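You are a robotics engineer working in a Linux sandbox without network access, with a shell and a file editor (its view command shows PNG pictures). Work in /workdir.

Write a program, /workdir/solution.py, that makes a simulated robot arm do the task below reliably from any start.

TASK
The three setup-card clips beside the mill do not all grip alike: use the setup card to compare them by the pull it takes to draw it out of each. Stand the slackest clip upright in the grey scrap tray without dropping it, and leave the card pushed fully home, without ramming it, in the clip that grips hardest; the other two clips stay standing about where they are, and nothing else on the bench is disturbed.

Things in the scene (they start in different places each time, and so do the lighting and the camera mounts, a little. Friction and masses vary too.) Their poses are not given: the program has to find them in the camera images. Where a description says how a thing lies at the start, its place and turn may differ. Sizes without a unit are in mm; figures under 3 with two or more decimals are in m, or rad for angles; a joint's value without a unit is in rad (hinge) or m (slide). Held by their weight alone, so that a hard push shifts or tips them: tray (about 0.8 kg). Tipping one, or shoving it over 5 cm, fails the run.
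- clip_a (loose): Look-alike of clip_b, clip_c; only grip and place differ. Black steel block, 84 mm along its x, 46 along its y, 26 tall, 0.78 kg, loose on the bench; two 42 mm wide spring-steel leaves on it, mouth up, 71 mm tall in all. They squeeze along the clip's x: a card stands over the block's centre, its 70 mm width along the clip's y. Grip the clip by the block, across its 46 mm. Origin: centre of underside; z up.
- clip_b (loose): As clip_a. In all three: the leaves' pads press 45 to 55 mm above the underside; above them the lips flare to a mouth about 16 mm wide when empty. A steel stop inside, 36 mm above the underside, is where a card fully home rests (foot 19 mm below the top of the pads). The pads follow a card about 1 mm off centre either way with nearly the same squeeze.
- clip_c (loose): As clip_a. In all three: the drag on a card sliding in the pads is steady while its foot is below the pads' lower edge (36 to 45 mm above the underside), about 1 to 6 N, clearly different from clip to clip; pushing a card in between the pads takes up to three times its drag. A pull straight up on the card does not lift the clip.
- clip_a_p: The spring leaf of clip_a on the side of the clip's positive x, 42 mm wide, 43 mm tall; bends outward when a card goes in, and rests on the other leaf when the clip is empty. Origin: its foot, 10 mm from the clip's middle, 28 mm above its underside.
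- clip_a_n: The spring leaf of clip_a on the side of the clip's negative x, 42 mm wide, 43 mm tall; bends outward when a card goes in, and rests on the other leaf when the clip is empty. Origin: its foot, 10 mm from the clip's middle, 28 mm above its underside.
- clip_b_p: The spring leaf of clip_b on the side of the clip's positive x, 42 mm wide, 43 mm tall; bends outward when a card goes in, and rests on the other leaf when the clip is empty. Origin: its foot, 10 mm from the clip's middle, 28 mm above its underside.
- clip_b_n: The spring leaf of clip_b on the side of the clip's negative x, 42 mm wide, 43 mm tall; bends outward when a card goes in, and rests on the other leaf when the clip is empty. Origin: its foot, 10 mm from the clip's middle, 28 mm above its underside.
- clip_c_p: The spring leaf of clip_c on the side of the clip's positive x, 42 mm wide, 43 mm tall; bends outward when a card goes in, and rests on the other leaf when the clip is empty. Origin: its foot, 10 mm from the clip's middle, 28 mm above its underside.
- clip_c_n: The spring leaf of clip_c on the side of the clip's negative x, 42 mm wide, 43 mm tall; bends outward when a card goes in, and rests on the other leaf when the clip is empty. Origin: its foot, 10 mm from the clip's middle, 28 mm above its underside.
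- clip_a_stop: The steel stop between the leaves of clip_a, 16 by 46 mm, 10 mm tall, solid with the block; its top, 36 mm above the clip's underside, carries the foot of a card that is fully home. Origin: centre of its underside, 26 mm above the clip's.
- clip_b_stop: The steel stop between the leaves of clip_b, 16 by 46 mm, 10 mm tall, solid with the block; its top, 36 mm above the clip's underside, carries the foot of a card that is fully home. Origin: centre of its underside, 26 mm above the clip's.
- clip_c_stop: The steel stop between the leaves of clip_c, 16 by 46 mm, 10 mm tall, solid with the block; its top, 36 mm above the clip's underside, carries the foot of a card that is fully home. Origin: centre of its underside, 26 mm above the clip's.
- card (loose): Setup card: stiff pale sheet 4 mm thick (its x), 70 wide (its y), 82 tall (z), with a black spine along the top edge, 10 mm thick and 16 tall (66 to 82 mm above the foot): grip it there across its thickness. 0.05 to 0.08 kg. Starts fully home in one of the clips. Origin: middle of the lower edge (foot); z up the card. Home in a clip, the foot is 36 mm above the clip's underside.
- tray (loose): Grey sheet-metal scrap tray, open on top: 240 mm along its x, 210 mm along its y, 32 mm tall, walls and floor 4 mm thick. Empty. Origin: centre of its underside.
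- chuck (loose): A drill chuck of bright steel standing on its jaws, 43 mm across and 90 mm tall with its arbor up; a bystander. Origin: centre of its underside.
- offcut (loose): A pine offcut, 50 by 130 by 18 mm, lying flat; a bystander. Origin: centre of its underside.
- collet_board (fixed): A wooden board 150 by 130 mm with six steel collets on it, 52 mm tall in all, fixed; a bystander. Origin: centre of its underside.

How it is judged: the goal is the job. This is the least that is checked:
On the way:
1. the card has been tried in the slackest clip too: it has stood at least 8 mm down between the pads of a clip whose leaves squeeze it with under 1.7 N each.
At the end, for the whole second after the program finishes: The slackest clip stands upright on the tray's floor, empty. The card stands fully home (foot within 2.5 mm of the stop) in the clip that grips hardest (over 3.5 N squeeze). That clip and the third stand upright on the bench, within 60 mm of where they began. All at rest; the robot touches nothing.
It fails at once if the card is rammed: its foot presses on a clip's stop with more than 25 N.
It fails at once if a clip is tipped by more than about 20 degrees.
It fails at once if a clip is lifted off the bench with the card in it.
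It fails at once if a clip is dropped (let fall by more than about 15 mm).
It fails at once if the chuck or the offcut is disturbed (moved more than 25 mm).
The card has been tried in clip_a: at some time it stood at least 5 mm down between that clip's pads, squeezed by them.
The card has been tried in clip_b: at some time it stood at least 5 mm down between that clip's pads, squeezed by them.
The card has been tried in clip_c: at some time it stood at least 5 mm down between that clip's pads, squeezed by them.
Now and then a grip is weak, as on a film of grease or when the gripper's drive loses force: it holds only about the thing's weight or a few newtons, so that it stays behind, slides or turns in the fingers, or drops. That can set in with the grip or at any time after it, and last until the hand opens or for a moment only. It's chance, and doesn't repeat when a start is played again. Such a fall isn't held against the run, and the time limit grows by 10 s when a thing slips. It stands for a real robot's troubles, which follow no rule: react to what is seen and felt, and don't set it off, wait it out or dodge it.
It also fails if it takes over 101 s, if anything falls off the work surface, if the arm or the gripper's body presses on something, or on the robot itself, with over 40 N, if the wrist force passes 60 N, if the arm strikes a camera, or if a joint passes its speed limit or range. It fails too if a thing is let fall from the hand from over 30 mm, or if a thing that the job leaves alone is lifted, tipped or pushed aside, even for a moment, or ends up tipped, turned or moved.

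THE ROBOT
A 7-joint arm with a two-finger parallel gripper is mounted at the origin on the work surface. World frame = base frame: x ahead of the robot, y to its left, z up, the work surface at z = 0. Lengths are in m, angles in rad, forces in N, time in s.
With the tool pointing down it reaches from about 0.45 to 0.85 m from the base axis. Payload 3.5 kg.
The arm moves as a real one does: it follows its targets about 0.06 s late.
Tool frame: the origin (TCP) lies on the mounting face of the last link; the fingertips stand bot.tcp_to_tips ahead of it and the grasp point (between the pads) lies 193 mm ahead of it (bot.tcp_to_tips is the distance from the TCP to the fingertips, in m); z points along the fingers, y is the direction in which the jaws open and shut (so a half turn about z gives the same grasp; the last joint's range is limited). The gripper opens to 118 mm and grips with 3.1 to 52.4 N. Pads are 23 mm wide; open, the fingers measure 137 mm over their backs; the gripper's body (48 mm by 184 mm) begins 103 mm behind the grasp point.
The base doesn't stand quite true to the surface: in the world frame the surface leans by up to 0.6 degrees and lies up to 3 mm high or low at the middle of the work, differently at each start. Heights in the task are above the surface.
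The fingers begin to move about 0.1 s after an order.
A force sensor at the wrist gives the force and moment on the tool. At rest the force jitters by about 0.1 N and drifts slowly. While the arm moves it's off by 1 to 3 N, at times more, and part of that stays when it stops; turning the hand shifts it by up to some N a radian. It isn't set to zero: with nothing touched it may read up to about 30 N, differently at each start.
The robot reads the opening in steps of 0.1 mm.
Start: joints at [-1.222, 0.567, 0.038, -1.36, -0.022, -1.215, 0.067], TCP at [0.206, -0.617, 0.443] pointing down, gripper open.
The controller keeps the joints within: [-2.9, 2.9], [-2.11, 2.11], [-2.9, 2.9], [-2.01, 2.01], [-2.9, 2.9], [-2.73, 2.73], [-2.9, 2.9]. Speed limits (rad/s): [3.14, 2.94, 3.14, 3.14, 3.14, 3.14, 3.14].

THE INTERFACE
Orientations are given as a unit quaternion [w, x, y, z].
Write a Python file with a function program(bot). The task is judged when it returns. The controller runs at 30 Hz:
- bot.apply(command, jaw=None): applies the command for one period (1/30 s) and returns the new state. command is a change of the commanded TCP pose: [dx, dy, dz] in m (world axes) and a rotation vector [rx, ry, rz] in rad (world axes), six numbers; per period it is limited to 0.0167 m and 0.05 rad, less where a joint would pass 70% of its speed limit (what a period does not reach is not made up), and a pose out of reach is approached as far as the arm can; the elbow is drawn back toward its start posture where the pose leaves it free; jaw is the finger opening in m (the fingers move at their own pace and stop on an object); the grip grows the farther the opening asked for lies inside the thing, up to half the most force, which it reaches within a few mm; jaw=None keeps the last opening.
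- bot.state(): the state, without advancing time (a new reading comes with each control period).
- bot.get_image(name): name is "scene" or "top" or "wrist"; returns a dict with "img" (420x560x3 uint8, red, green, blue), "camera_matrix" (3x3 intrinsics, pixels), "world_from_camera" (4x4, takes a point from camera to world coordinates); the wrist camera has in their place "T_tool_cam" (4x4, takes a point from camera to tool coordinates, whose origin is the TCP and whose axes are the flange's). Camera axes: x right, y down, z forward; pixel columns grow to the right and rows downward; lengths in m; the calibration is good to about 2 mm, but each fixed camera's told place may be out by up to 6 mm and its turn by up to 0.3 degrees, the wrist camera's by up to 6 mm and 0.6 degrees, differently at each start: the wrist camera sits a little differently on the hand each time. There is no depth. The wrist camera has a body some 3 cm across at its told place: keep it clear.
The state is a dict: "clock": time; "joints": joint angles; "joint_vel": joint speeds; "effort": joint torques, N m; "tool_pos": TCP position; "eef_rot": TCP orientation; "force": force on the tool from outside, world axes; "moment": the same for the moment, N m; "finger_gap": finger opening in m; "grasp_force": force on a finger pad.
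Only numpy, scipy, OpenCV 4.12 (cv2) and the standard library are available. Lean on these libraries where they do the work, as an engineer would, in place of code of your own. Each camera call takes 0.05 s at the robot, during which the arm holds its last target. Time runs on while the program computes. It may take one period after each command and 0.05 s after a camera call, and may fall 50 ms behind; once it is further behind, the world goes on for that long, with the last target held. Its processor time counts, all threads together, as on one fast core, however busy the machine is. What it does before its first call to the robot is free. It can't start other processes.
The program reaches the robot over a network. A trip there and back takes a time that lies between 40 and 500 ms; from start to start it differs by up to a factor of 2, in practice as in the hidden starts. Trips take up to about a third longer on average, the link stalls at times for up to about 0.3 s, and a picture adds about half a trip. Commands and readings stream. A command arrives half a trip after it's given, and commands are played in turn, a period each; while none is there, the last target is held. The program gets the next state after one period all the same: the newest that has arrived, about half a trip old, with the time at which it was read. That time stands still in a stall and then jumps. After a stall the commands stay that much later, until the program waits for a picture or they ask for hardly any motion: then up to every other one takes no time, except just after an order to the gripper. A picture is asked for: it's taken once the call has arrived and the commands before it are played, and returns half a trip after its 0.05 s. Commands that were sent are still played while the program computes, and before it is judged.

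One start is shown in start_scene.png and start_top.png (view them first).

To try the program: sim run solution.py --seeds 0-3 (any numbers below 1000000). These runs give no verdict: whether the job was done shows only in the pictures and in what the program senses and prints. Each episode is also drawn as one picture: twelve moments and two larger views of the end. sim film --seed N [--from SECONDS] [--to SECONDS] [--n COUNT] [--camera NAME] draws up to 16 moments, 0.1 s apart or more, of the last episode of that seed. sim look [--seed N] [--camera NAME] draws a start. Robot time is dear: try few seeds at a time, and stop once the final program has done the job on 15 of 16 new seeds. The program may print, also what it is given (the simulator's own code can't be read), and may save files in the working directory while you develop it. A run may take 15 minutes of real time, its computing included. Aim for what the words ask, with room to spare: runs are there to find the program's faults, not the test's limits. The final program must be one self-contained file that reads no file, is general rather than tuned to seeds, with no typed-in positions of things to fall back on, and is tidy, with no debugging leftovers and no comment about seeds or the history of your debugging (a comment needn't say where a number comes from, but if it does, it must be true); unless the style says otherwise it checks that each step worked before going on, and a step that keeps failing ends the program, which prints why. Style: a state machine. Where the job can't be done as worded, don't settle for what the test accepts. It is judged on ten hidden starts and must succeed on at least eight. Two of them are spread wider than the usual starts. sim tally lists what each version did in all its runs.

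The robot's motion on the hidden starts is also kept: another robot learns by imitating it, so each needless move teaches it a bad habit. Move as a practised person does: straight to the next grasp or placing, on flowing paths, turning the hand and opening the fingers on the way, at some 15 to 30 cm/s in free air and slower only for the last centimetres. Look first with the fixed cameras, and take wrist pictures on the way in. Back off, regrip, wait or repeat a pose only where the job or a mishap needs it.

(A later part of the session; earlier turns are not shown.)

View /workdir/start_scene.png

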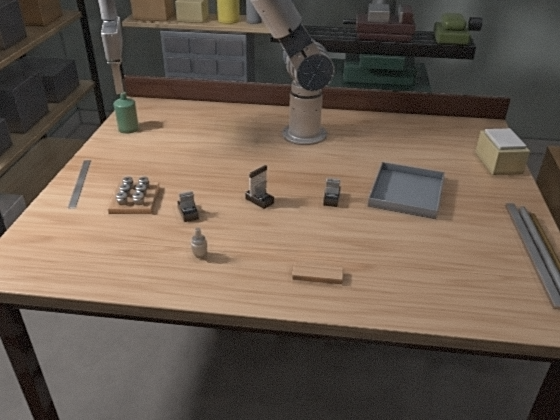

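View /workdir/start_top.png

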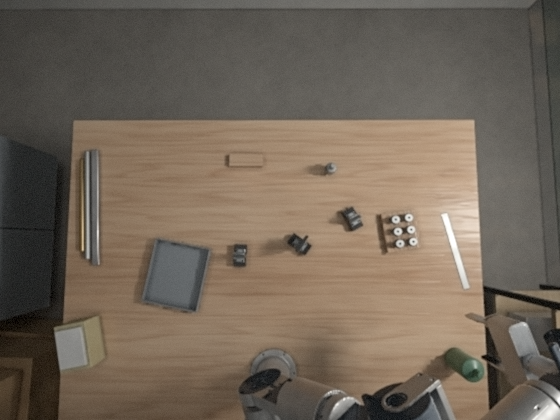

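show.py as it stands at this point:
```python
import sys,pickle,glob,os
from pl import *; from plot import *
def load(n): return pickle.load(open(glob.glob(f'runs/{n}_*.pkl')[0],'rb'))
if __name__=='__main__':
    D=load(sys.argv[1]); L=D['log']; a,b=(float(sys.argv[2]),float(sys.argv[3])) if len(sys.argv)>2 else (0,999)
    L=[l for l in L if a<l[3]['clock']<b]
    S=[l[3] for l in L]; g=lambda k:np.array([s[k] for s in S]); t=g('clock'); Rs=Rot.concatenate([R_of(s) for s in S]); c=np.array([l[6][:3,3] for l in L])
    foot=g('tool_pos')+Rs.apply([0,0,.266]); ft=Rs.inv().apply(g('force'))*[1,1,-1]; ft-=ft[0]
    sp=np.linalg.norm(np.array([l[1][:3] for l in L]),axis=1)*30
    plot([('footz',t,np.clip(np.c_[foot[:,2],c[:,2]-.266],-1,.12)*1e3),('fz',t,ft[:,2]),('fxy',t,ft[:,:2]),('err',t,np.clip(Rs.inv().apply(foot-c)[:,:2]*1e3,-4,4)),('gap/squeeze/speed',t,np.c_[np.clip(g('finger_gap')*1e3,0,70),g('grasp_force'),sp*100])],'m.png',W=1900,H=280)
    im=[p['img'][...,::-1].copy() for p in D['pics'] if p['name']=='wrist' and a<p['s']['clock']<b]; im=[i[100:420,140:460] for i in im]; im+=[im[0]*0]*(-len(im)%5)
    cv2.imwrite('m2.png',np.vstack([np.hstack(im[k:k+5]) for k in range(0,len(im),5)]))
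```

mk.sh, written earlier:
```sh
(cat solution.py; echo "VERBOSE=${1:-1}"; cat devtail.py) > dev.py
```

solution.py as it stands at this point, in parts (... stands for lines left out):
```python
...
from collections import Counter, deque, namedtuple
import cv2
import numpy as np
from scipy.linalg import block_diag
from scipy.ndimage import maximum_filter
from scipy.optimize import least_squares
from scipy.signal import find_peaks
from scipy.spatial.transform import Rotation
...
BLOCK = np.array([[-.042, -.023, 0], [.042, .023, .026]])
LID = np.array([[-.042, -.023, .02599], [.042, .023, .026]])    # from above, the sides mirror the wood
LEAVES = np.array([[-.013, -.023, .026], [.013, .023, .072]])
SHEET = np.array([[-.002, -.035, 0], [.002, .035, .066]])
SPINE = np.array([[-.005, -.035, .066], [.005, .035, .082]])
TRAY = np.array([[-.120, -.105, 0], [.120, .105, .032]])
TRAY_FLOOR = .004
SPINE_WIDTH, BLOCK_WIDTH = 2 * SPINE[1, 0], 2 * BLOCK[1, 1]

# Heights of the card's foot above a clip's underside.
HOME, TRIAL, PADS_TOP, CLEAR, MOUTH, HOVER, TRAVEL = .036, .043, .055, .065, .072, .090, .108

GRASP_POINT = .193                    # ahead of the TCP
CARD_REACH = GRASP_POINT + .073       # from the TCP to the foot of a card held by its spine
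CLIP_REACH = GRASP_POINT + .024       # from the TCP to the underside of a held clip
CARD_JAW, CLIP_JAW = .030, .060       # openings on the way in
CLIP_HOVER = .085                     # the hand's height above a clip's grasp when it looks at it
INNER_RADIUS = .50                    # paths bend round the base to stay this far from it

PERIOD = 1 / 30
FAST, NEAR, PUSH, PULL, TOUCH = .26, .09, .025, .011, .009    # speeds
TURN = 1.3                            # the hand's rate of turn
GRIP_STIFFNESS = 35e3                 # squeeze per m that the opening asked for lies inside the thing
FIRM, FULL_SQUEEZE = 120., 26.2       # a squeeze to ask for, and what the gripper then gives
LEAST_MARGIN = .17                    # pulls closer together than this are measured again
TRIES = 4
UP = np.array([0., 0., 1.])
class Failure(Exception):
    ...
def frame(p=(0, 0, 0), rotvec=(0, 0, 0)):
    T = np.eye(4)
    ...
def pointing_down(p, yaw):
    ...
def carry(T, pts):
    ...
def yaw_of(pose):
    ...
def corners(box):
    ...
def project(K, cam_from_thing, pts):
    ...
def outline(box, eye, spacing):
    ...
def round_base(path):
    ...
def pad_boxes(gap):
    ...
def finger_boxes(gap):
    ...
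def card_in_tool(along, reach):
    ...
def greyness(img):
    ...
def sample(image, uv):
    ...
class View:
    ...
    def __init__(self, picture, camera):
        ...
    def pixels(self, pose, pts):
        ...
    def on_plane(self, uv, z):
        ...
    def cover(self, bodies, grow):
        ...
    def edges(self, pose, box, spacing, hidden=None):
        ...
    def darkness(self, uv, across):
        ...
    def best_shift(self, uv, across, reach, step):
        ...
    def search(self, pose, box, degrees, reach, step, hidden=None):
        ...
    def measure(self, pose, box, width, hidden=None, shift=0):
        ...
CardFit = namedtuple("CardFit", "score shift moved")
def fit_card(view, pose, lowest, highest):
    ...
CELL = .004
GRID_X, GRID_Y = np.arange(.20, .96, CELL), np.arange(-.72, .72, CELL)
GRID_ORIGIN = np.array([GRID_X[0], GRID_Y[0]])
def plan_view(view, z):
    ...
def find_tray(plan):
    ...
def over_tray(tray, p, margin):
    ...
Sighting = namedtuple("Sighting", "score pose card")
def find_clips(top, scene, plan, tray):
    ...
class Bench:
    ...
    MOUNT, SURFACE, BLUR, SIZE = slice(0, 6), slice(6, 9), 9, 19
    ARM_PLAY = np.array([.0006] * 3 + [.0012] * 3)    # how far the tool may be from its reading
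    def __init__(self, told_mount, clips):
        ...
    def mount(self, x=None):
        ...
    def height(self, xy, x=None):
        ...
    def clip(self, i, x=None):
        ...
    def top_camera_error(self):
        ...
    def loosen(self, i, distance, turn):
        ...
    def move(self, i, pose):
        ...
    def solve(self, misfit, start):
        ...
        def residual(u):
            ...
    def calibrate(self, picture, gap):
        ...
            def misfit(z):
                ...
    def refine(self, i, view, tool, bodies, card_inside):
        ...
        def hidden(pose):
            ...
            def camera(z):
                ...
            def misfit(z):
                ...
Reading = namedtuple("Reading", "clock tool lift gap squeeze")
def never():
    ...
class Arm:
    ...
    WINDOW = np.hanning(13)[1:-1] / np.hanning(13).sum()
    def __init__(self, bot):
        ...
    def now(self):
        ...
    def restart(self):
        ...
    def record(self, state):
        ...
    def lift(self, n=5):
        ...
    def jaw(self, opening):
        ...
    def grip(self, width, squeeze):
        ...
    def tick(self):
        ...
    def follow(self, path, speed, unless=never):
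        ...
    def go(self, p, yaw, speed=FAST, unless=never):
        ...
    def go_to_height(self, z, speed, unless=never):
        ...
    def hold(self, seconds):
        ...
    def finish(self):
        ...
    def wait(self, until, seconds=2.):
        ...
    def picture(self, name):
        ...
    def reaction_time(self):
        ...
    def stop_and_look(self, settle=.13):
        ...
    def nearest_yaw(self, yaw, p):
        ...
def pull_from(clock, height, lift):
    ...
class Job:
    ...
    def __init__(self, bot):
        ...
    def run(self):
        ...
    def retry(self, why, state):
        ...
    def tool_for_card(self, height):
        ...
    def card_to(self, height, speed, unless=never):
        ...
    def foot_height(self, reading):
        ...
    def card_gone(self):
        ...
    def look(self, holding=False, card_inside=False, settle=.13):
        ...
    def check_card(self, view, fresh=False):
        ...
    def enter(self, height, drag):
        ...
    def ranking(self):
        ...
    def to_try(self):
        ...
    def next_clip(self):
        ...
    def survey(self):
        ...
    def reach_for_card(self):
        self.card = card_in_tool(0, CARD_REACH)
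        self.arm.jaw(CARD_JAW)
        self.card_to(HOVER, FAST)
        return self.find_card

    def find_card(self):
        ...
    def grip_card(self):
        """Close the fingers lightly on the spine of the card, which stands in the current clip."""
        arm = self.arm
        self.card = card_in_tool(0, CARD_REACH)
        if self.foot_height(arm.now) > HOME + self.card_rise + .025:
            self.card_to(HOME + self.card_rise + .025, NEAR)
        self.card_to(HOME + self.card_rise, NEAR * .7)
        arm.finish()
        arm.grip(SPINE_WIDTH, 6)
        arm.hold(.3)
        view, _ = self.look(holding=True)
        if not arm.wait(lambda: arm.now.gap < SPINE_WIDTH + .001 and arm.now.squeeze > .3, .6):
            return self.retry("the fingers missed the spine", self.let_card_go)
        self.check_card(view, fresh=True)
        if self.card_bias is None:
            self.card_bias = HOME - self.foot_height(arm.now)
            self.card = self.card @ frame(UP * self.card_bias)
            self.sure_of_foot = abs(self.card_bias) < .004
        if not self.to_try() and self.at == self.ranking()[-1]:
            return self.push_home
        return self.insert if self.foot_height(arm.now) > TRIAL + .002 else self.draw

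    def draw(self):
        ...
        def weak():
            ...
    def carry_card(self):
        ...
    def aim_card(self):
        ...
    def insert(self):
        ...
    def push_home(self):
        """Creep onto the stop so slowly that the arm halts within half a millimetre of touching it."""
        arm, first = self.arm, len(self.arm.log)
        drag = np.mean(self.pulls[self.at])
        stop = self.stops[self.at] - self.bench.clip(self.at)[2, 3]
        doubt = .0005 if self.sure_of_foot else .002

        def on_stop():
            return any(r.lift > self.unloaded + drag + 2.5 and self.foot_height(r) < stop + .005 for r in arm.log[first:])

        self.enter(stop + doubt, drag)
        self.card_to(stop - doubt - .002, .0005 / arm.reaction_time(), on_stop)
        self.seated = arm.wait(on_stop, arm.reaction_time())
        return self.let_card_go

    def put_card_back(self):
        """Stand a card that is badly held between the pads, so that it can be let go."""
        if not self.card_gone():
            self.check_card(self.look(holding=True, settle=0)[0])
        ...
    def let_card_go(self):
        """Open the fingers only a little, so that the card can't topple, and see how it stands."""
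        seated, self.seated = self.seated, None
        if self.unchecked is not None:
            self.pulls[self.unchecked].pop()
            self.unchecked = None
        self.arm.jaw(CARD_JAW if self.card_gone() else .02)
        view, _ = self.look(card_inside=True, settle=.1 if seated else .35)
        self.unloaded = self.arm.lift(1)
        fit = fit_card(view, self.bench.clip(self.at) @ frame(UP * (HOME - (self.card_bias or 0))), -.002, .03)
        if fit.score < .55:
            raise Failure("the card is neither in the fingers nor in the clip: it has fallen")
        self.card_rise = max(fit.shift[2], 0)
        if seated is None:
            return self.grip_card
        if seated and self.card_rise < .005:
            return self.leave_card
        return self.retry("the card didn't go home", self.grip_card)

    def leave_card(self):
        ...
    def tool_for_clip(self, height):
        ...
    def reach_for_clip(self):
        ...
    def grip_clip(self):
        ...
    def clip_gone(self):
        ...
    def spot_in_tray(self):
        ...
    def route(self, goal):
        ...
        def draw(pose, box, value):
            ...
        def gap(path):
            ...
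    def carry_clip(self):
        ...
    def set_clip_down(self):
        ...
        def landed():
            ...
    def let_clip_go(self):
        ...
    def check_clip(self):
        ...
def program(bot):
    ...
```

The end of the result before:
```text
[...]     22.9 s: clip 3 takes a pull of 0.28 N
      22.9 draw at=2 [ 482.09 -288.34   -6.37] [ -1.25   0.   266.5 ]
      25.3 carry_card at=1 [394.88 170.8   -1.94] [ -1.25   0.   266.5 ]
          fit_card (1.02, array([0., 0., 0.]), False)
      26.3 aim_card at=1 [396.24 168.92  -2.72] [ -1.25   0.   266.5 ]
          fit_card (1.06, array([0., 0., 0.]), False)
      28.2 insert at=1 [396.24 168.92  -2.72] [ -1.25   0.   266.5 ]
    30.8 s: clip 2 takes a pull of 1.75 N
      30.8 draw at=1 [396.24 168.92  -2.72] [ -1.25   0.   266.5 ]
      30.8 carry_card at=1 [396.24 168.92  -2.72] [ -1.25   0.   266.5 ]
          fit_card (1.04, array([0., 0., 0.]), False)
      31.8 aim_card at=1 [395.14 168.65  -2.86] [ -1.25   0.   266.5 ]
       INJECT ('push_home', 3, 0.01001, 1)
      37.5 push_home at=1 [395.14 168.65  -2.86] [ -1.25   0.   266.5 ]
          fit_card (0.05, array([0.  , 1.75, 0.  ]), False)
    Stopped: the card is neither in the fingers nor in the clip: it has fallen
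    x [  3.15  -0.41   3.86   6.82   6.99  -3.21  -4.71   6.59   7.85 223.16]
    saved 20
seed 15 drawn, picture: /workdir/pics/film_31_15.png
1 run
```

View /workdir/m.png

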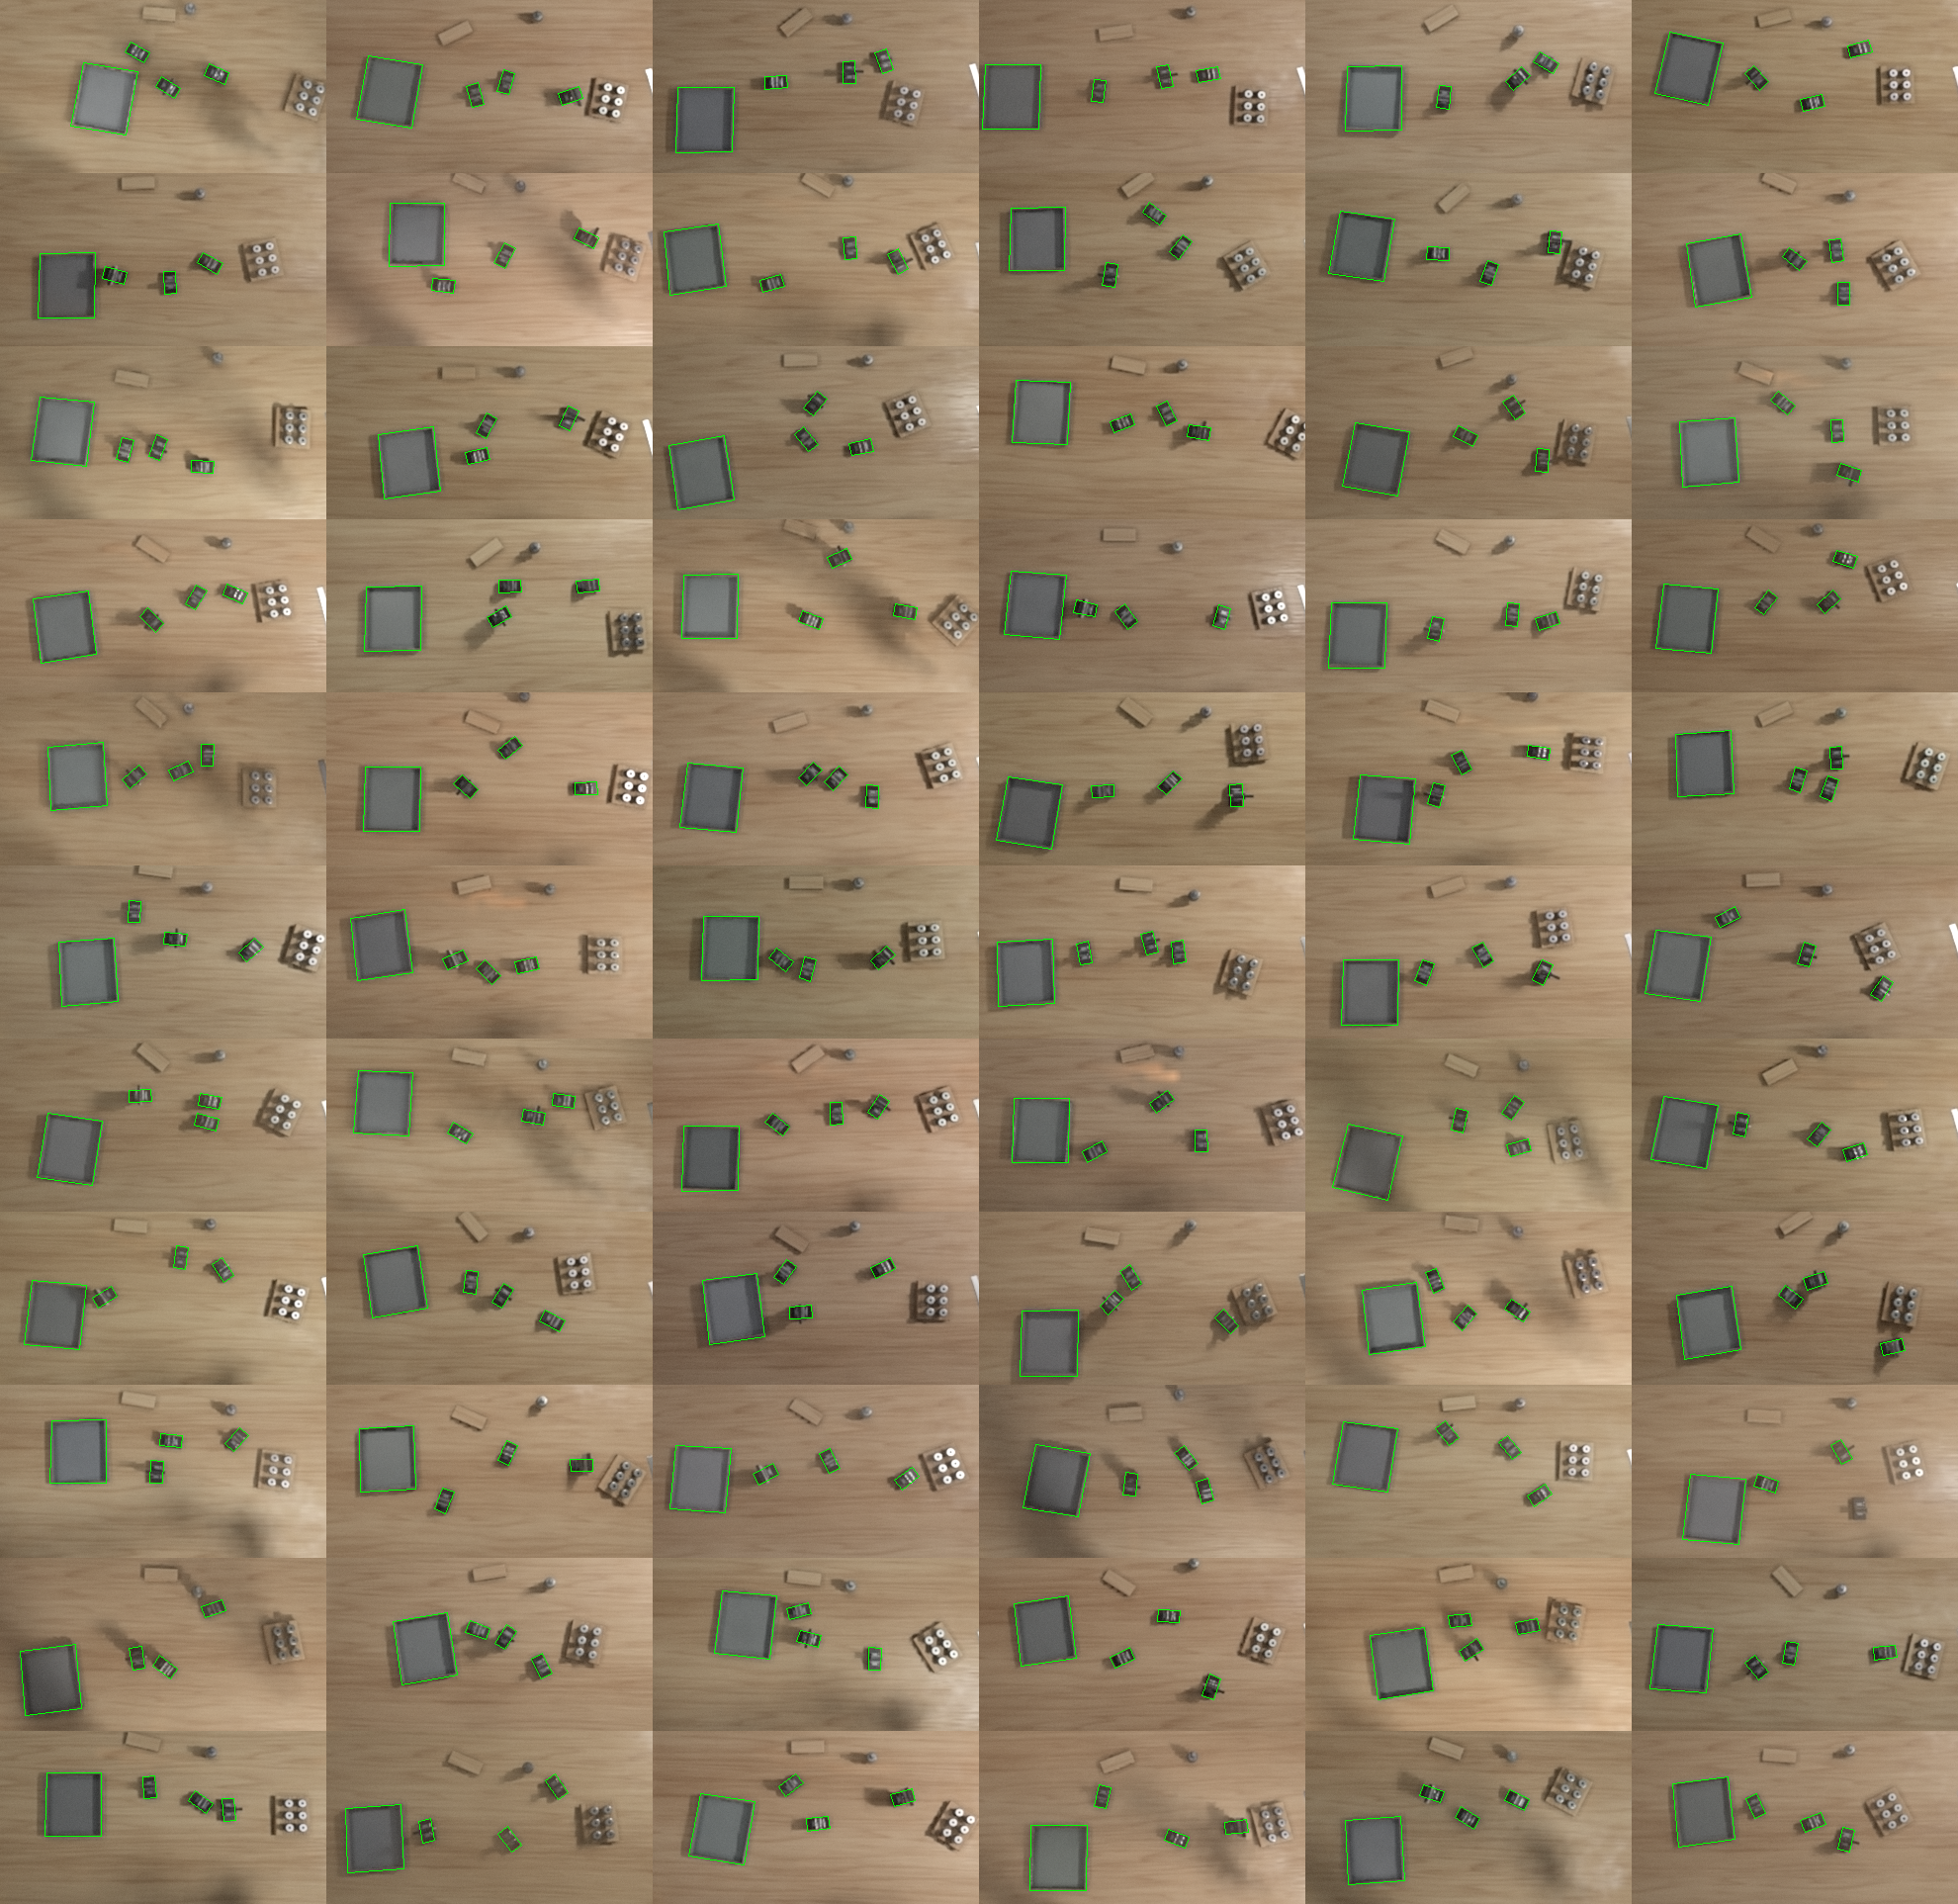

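```bash
cd /workdir; export OMP_NUM_THREADS=1 OPENBLAS_NUM_THREADS=1; python3 - <<'E'
s=open('solution.py').read()
def rep(a,b):
    global s
    assert a in s,a
    s=s.replace(a,b)
rep("""        view, _ = self.look(card_inside=True, settle=.1 if seated else .35)""","""        self.card = card_in_tool(0, CARD_REACH)
        if not seated:
            self.arm.hold(.2)
            if self.foot_height(self.arm.now) < TRIAL:    # lower down, the hand hides a card that stands high
                self.card_to(TRIAL + .003, NEAR * .6)
        view, _ = self.look(card_inside=True)""")
rep(".030, .060 ",".030, .058 ")
open('solution.py','w').write(s)
E
python3 -c "
from show import *
np.set_printoptions(precision=1,suppress=True)
for n in range(3,18): H=load(n)['hist']; print(n,H[0][3][:6]*1e3,(H[-1][3]-H[0][3])[:6]*1e3)"
sh mk.sh 1; (cat dev.py fault.py; echo "FAULTS=[('push_home',3,.01001,1),('carry_clip',40,.048,0)]") > devf.py; sim run devf.py --seeds 30
```

```text
3 [-3.2  1.  -1.6  0.8  7.  -9.4] [-0.1  0.3 -0.1  2.   0.4  0.2]
4 [ 2.5 -3.3  0.4  1.8  3.4  0.1] [-0.   0.1 -0.   0.9  0.2 -0. ]
5 [-1.5 -5.2 -2.   0.8 -3.8 -7. ] [-0.1 -0.5  0.1 -3.   0.3 -0. ]
6 [-2.  -1.5  2.7  1.1  5.  -0.8] [-0.   0.3 -0.1  1.9  0.2  0. ]
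7 [-3.   3.4 -1.1 -0.3  1.5 -8. ] [ 0.   0.2 -0.   1.4 -0.1  0. ]
8 [ 0.8 -1.4  1.4  3.1 -1.3  1.8] [-0.   0.1 -0.   0.7  0.3 -0. ]
9 [ 0.9 -2.8  0.9  1.6 -1.6 -8.2] [ 0.1 -0.  -0.  -0.2 -0.6  0.1]
10 [-0.6 -2.5  1.8  1.  -6.5 13.7] [-0.1 -0.2  0.1 -1.1  0.8  0. ]
11 [ -0.1  -3.6  -1.4   2.2  10.3 -12.6] [-0.2  0.2 -0.   1.   1.2  0.3]
12 [-3.4 -1.7  1.7 -1.3 -0.9 -3. ] [-0.  -0.1  0.  -0.4  0.1 -0. ]
13 [-3.3 -3.9  0.5 -0.1  4.7 -3.5] [-0.  -0.2  0.  -1.3  0.1 -0. ]
14 [-3.9 -2.   2.8 -0.7 -2.9 -6.7] [-0.   0.   0.   0.1  0.3  0. ]
15 [-1.9 -0.1  4.3  1.6  7.1 -5. ] [ 0.   0.3 -0.1  2.1 -0.1  0. ]
16 [-2.  -4.9 -3.1  2.  -6.1 -5.5] [-0.   0.1 -0.   0.8  0.1 -0.1]
17 [ 3.3 -0.7  3.9  4.9  5.8 -3.5] [-0.1 -0.   0.  -0.2  0.4 -0. ]
seed 30: ran (29.49 s, 0.19 s of it while the program computed)
  peaks (forces smoothed over 0.04 s; joint_speed as a share of its limit): {'wrist_N': 5.62, 'joint_speed': 0.61}
  printed:
      0.5 survey at=1 [471.95  -1.86   0.  ] None
      3.3 reach_for_card at=1 [471.95  -1.86   0.  ] [  0.   0. 266.]
      4.0 find_card at=1 [474.13  -1.66  -3.62] [  0.   0. 266.]
          fit_card (0.68, array([ 0. , -3.5, -4. ]), False)
      5.7 grip_card at=1 [474.32  -1.11  -3.36] [ -3.5    0.   266.01]
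    9.0 s: clip 2 takes a pull of 1.05 N
      9.0 draw at=1 [474.32  -1.11  -3.36] [ -3.5    0.   266.01]
      9.9 carry_card at=2 [468.67 122.83  -3.72] [ -3.5    0.   266.01]
          fit_card (1.11, array([0., 0., 0.]), False)
      10.9 aim_card at=2 [470.19 126.13  -4.08] [ -3.5    0.   266.01]
          fit_card (1.11, array([0., 0., 0.]), False)
      12.6 insert at=2 [470.29 125.86  -4.48] [ -3.5    0.   266.01]
    15.1 s: clip 3 takes a pull of 0.38 N
      15.1 draw at=2 [470.29 125.86  -4.48] [ -3.5    0.   266.01]
      16.9 carry_card at=0 [ 402.3  -162.54   -2.06] [ -3.5    0.   266.01]
          fit_card (1.14, array([0. , 1.5, 2. ]), False)
      17.9 aim_card at=0 [ 399.51 -163.42   -3.23] [ -3.5    0.   266.01]
          fit_card (1.13, array([0. , 1.5, 2. ]), False)
      19.7 insert at=0 [ 399.43 -163.64   -3.67] [ -3.5    0.   266.01]
    22.3 s: clip 1 takes a pull of 1.73 N
      22.3 draw at=0 [ 399.43 -163.64   -3.67] [ -3.5    0.   266.01]
      22.3 carry_card at=0 [ 399.43 -163.64   -3.67] [ -3.5    0.   266.01]
          fit_card (1.14, array([0. , 1.5, 2. ]), False)
      23.3 aim_card at=0 [ 399.17 -163.19   -3.79] [ -3.5    0.   266.01]
       INJECT ('push_home', 3, 0.01001, 1)
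      27.0 push_home at=0 [ 399.17 -163.19   -3.79] [ -3.5    0.   266.01]
          fit_card (0.38, array([ 0. , -2.5, 28. ]), True)
    Stopped: the card is neither in the fingers nor in the clip: it has fallen
    x [ -2.39  -4.49  -2.82  -5.71   7.18  -2.34  -4.11  -2.08  -0.95 321.46]
    saved 21
seed 30 drawn, picture: /workdir/pics/film_32_30.png
1 run
```

```bash
cd /workdir; python3 show.py 21 15 30; cp m.png a.png;  python3 show.py 21
```

View /workdir/m2.png

View /workdir/a.png

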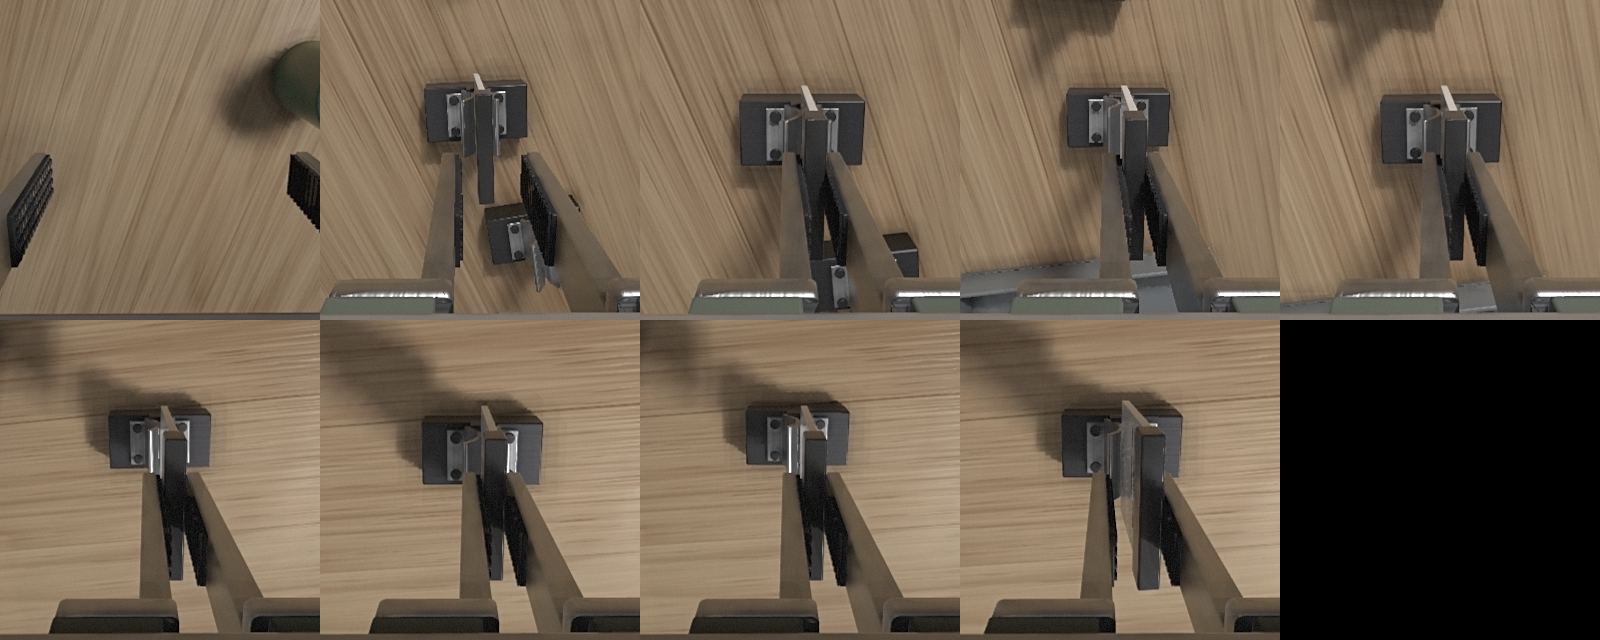

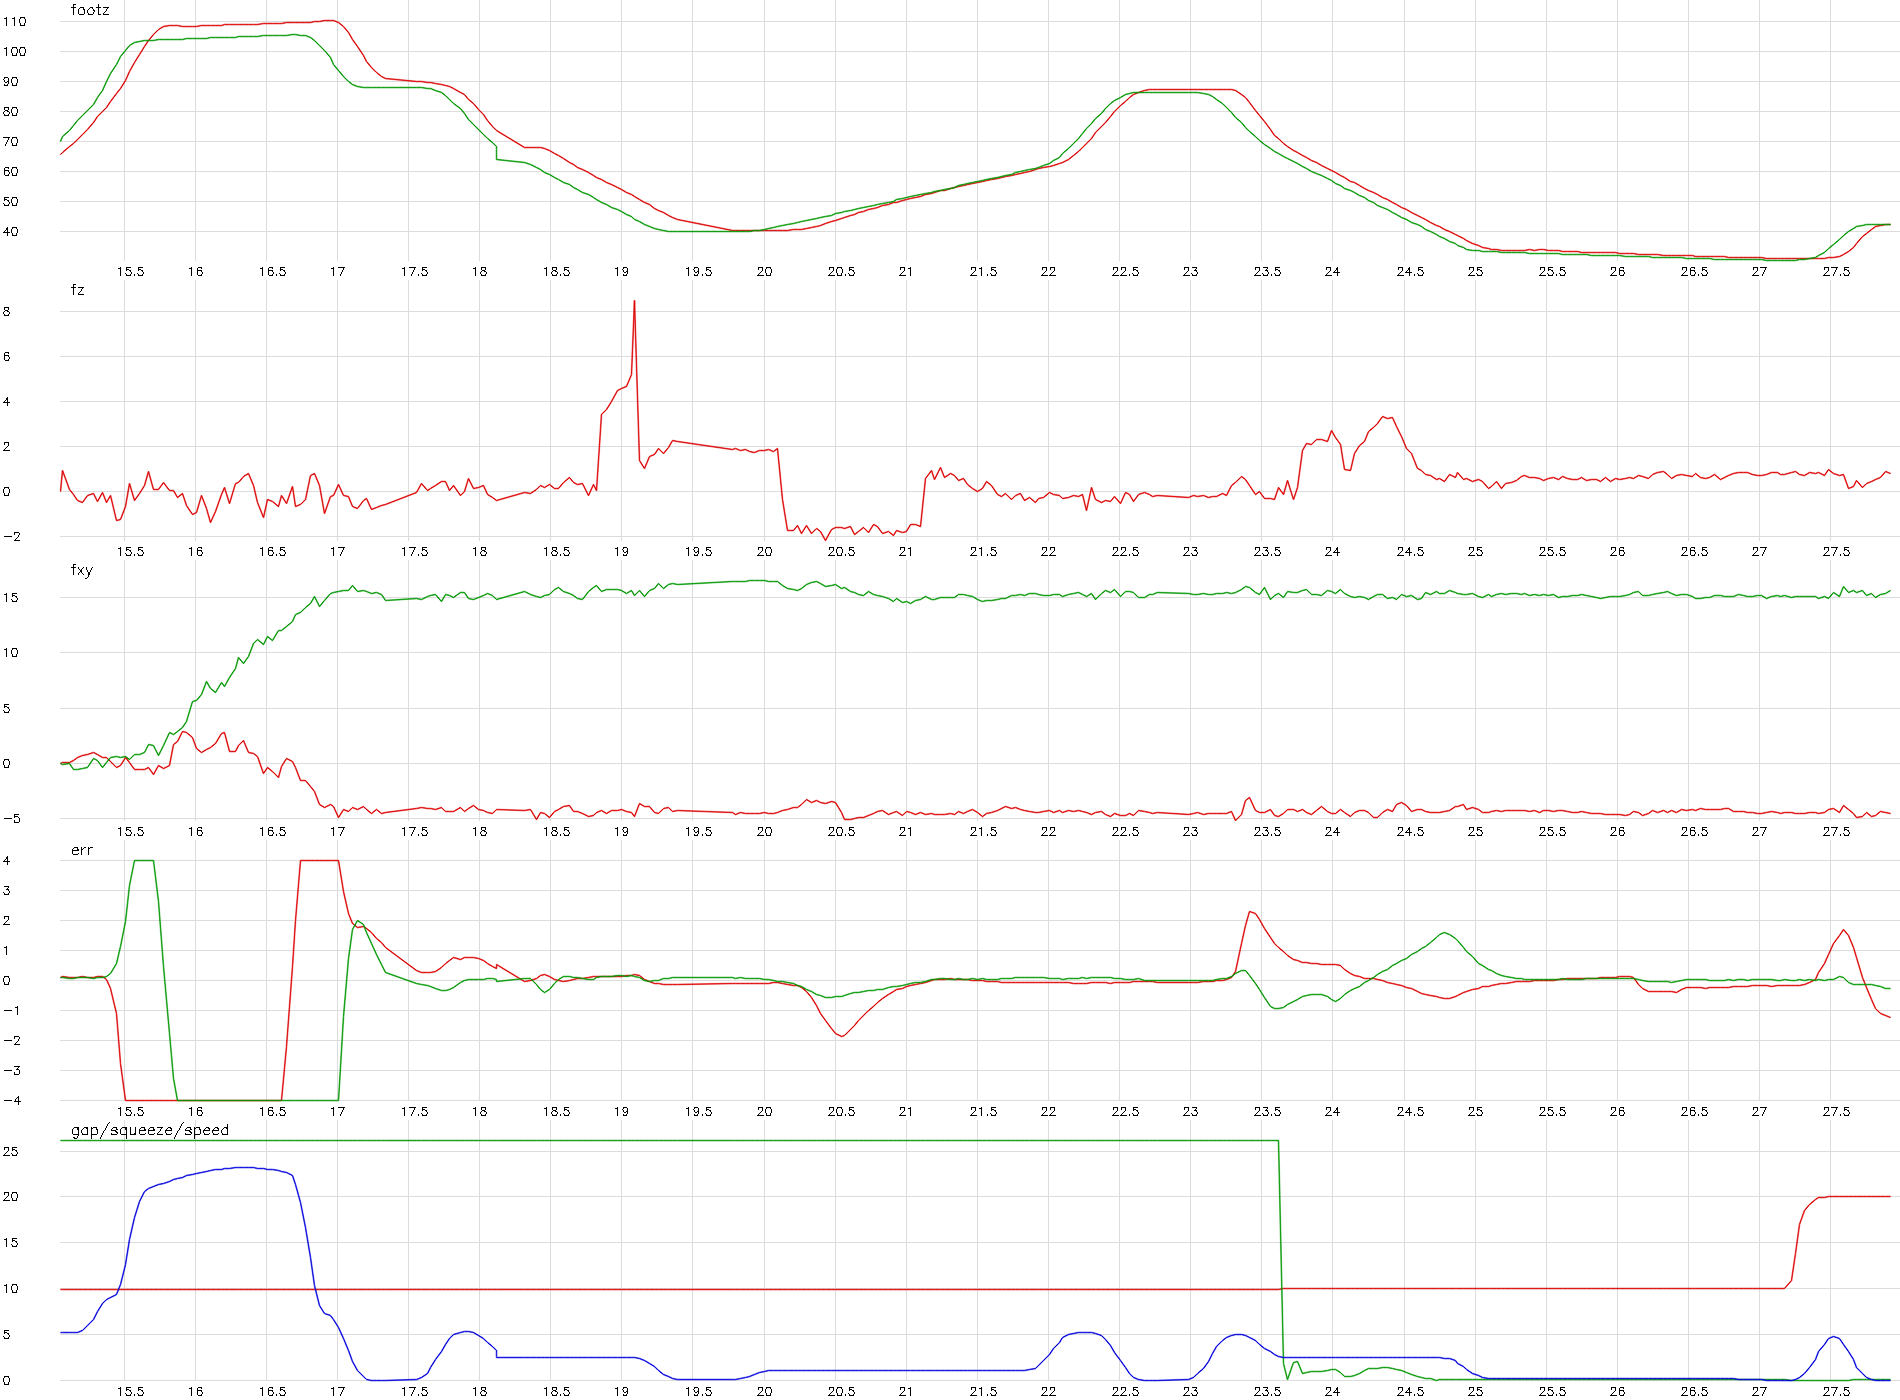

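```bash
cd /workdir; export OMP_NUM_THREADS=1 OPENBLAS_NUM_THREADS=1; python3 - <<'E'
s=open('solution.py').read()
def cut(a,b,new=''):
    global s
    i=s.index(a); j=s.index(b,i); s=s[:i]+new+s[j:]
def rep(a,b):
    global s
    assert a in s,a
    s=s.replace(a,b)
cut("        fit = fit_card(view, self.bench.clip(self.at) @","        if seated is None",'''        home = self.bench.clip(self.at) @ frame(UP * (HOME - (self.card_bias or 0)))
        fit = max((fit_card(view, home @ frame([lean, 0, 0]), -.002, .03) for lean in (0, -.004, .004)),
                  key=lambda f: f.score)
        self.card_rise = max(fit.shift[2], 0)
''')
rep("else .02)","else .018)")
rep('''"the fingers missed the spine"''','''"the fingers find no card in the clip"''')
cut("        def on_stop","        self.enter(stop",'''        def on_stop():
            felt = [(self.foot_height(r) - stop, r.lift) for r in arm.log[first:]]
            sliding = [lift for above, lift in felt if .003 < above < .015]
            level = np.median(sliding) if len(sliding) > 3 else self.unloaded + drag
            return any(above < .005 and lift > level + 2.5 for above, lift in felt)

''')
rep("        stop = self.stops[self.at] - self.bench.clip(self.at)[2, 3]\n","        stop = self.stops[self.at] - self.bench.clip(self.at)[2, 3]\n")
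rep("""            felt = [(self.foot_height(r) - stop, r.lift) for r in arm.log[first:]]""","""            felt = [((r.tool @ self.card)[2, 3] - self.stops[self.at], r.lift) for r in arm.log[first:]]""")
open('solution.py','w').write(s)
E
sh mk.sh 1; (cat dev.py fault.py; echo "FAULTS=[('push_home',3,.01001,1),('carry_clip',40,.048,0)]") > devf.py; sim run devf.py --seeds 30
```

```text
seed 30: ran (47.53 s, 0.35 s of it while the program computed)
  peaks (forces smoothed over 0.04 s; joint_speed as a share of its limit): {'wrist_N': 27.73, 'joint_speed': 0.61}
  printed:
      0.5 survey at=1 [471.95  -1.86   0.  ] None
      3.3 reach_for_card at=1 [471.95  -1.86   0.  ] [  0.   0. 266.]
      4.0 find_card at=1 [474.13  -1.66  -3.62] [  0.   0. 266.]
          fit_card (0.68, array([ 0. , -3.5, -4. ]), False)
      5.7 grip_card at=1 [474.32  -1.11  -3.38] [ -3.5    0.   266.03]
    9.0 s: clip 2 takes a pull of 1.03 N
      9.0 draw at=1 [474.32  -1.11  -3.38] [ -3.5    0.   266.03]
      9.9 carry_card at=2 [468.66 122.84  -3.74] [ -3.5    0.   266.03]
          fit_card (1.13, array([0., 0., 0.]), False)
      10.9 aim_card at=2 [470.14 126.02  -4.11] [ -3.5    0.   266.03]
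          fit_card (1.14, array([0., 0., 0.]), False)
      12.6 insert at=2 [470.24 125.73  -4.4 ] [ -3.5    0.   266.03]
    15.2 s: clip 3 takes a pull of 0.43 N
      15.2 draw at=2 [470.24 125.73  -4.4 ] [ -3.5    0.   266.03]
      16.9 carry_card at=0 [ 402.28 -162.59   -2.05] [ -3.5    0.   266.03]
          fit_card (1.13, array([0. , 1.5, 2. ]), False)
      17.9 aim_card at=0 [ 399.55 -163.45   -3.2 ] [ -3.5    0.   266.03]
          fit_card (1.11, array([0. , 1.5, 2. ]), False)
      19.8 insert at=0 [ 399.3  -163.58   -3.96] [ -3.5    0.   266.03]
    22.3 s: clip 1 takes a pull of 1.72 N
      22.3 draw at=0 [ 399.3  -163.58   -3.96] [ -3.5    0.   266.03]
      22.3 carry_card at=0 [ 399.3  -163.58   -3.96] [ -3.5    0.   266.03]
          fit_card (1.12, array([0. , 1.5, 2. ]), False)
      23.4 aim_card at=0 [ 399.1  -163.21   -4.02] [ -3.5    0.   266.03]
       INJECT ('push_home', 3, 0.01001, 1)
      27.0 push_home at=0 [ 399.1  -163.21   -4.02] [ -3.5    0.   266.03]
          fit_card (0.65, array([ 0.  , -2.25, 27.5 ]), True)
          fit_card (1.21, array([ 0. , -2. , 26.5]), True)
          fit_card (0.1, array([0.  , 3.25, 0.  ]), False)
    28.1 s: the card didn't go home
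      28.1 let_card_go at=0 [ 398.84 -163.14   -4.05] [  0.   0. 266.]
          fit_card (1.16, array([0., 2., 0.]), True)
      29.3 grip_card at=0 [ 398.84 -163.14   -4.05] [  2.   0. 266.]
      31.1 push_home at=0 [ 398.84 -163.14   -4.05] [  2.   0. 266.]
          fit_card (1.33, array([0.  , 0.25, 2.  ]), False)
          fit_card (0.96, array([0.  , 0.75, 1.5 ]), False)
          fit_card (0.63, array([0. , 0.5, 1. ]), False)
      31.8 let_card_go at=0 [ 398.75 -163.12   -4.08] [  0.   0. 266.]
      32.2 leave_card at=2 [470.23 125.87  -4.21] [  0.   0. 266.]
      33.7 reach_for_clip at=2 [470.23 125.87  -4.21] [  0.   0. 266.]
      36.0 grip_clip at=2 [469.98 125.03  -4.36] [  0.   0. 266.]
       INJECT ('carry_clip', 40, 0.048, 0)
    37.6 s: the clip fell out of the fingers
      37.6 carry_clip at=2 [469.98 125.03  -4.36] [  0.   0. 266.]
      38.1 let_clip_go at=2 [480.2  183.55  -4.43] [  0.   0. 266.]
      38.8 reach_for_clip at=2 [480.2  183.55  -4.43] [  0.   0. 266.]
      41.7 grip_clip at=2 [490.21 224.89  -4.64] [  0.   0. 266.]
      43.1 carry_clip at=2 [490.21 224.89  -4.64] [  0.   0. 266.]
      45.6 set_clip_down at=2 [503.93 337.46  -4.81] [  0.   0. 266.]
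    46.1 s: done; clip 3 is in the tray, the card in clip 1
      46.1 check_clip at=2 [503.93 337.46  -4.81] [  0.   0. 266.]
    x [ -2.36  -4.37  -2.86  -4.95   7.04  -2.32  -4.25  -1.45  -1.34 334.85]
    saved 22
seed 30 drawn, picture: /workdir/pics/film_33_30.png
1 run
```

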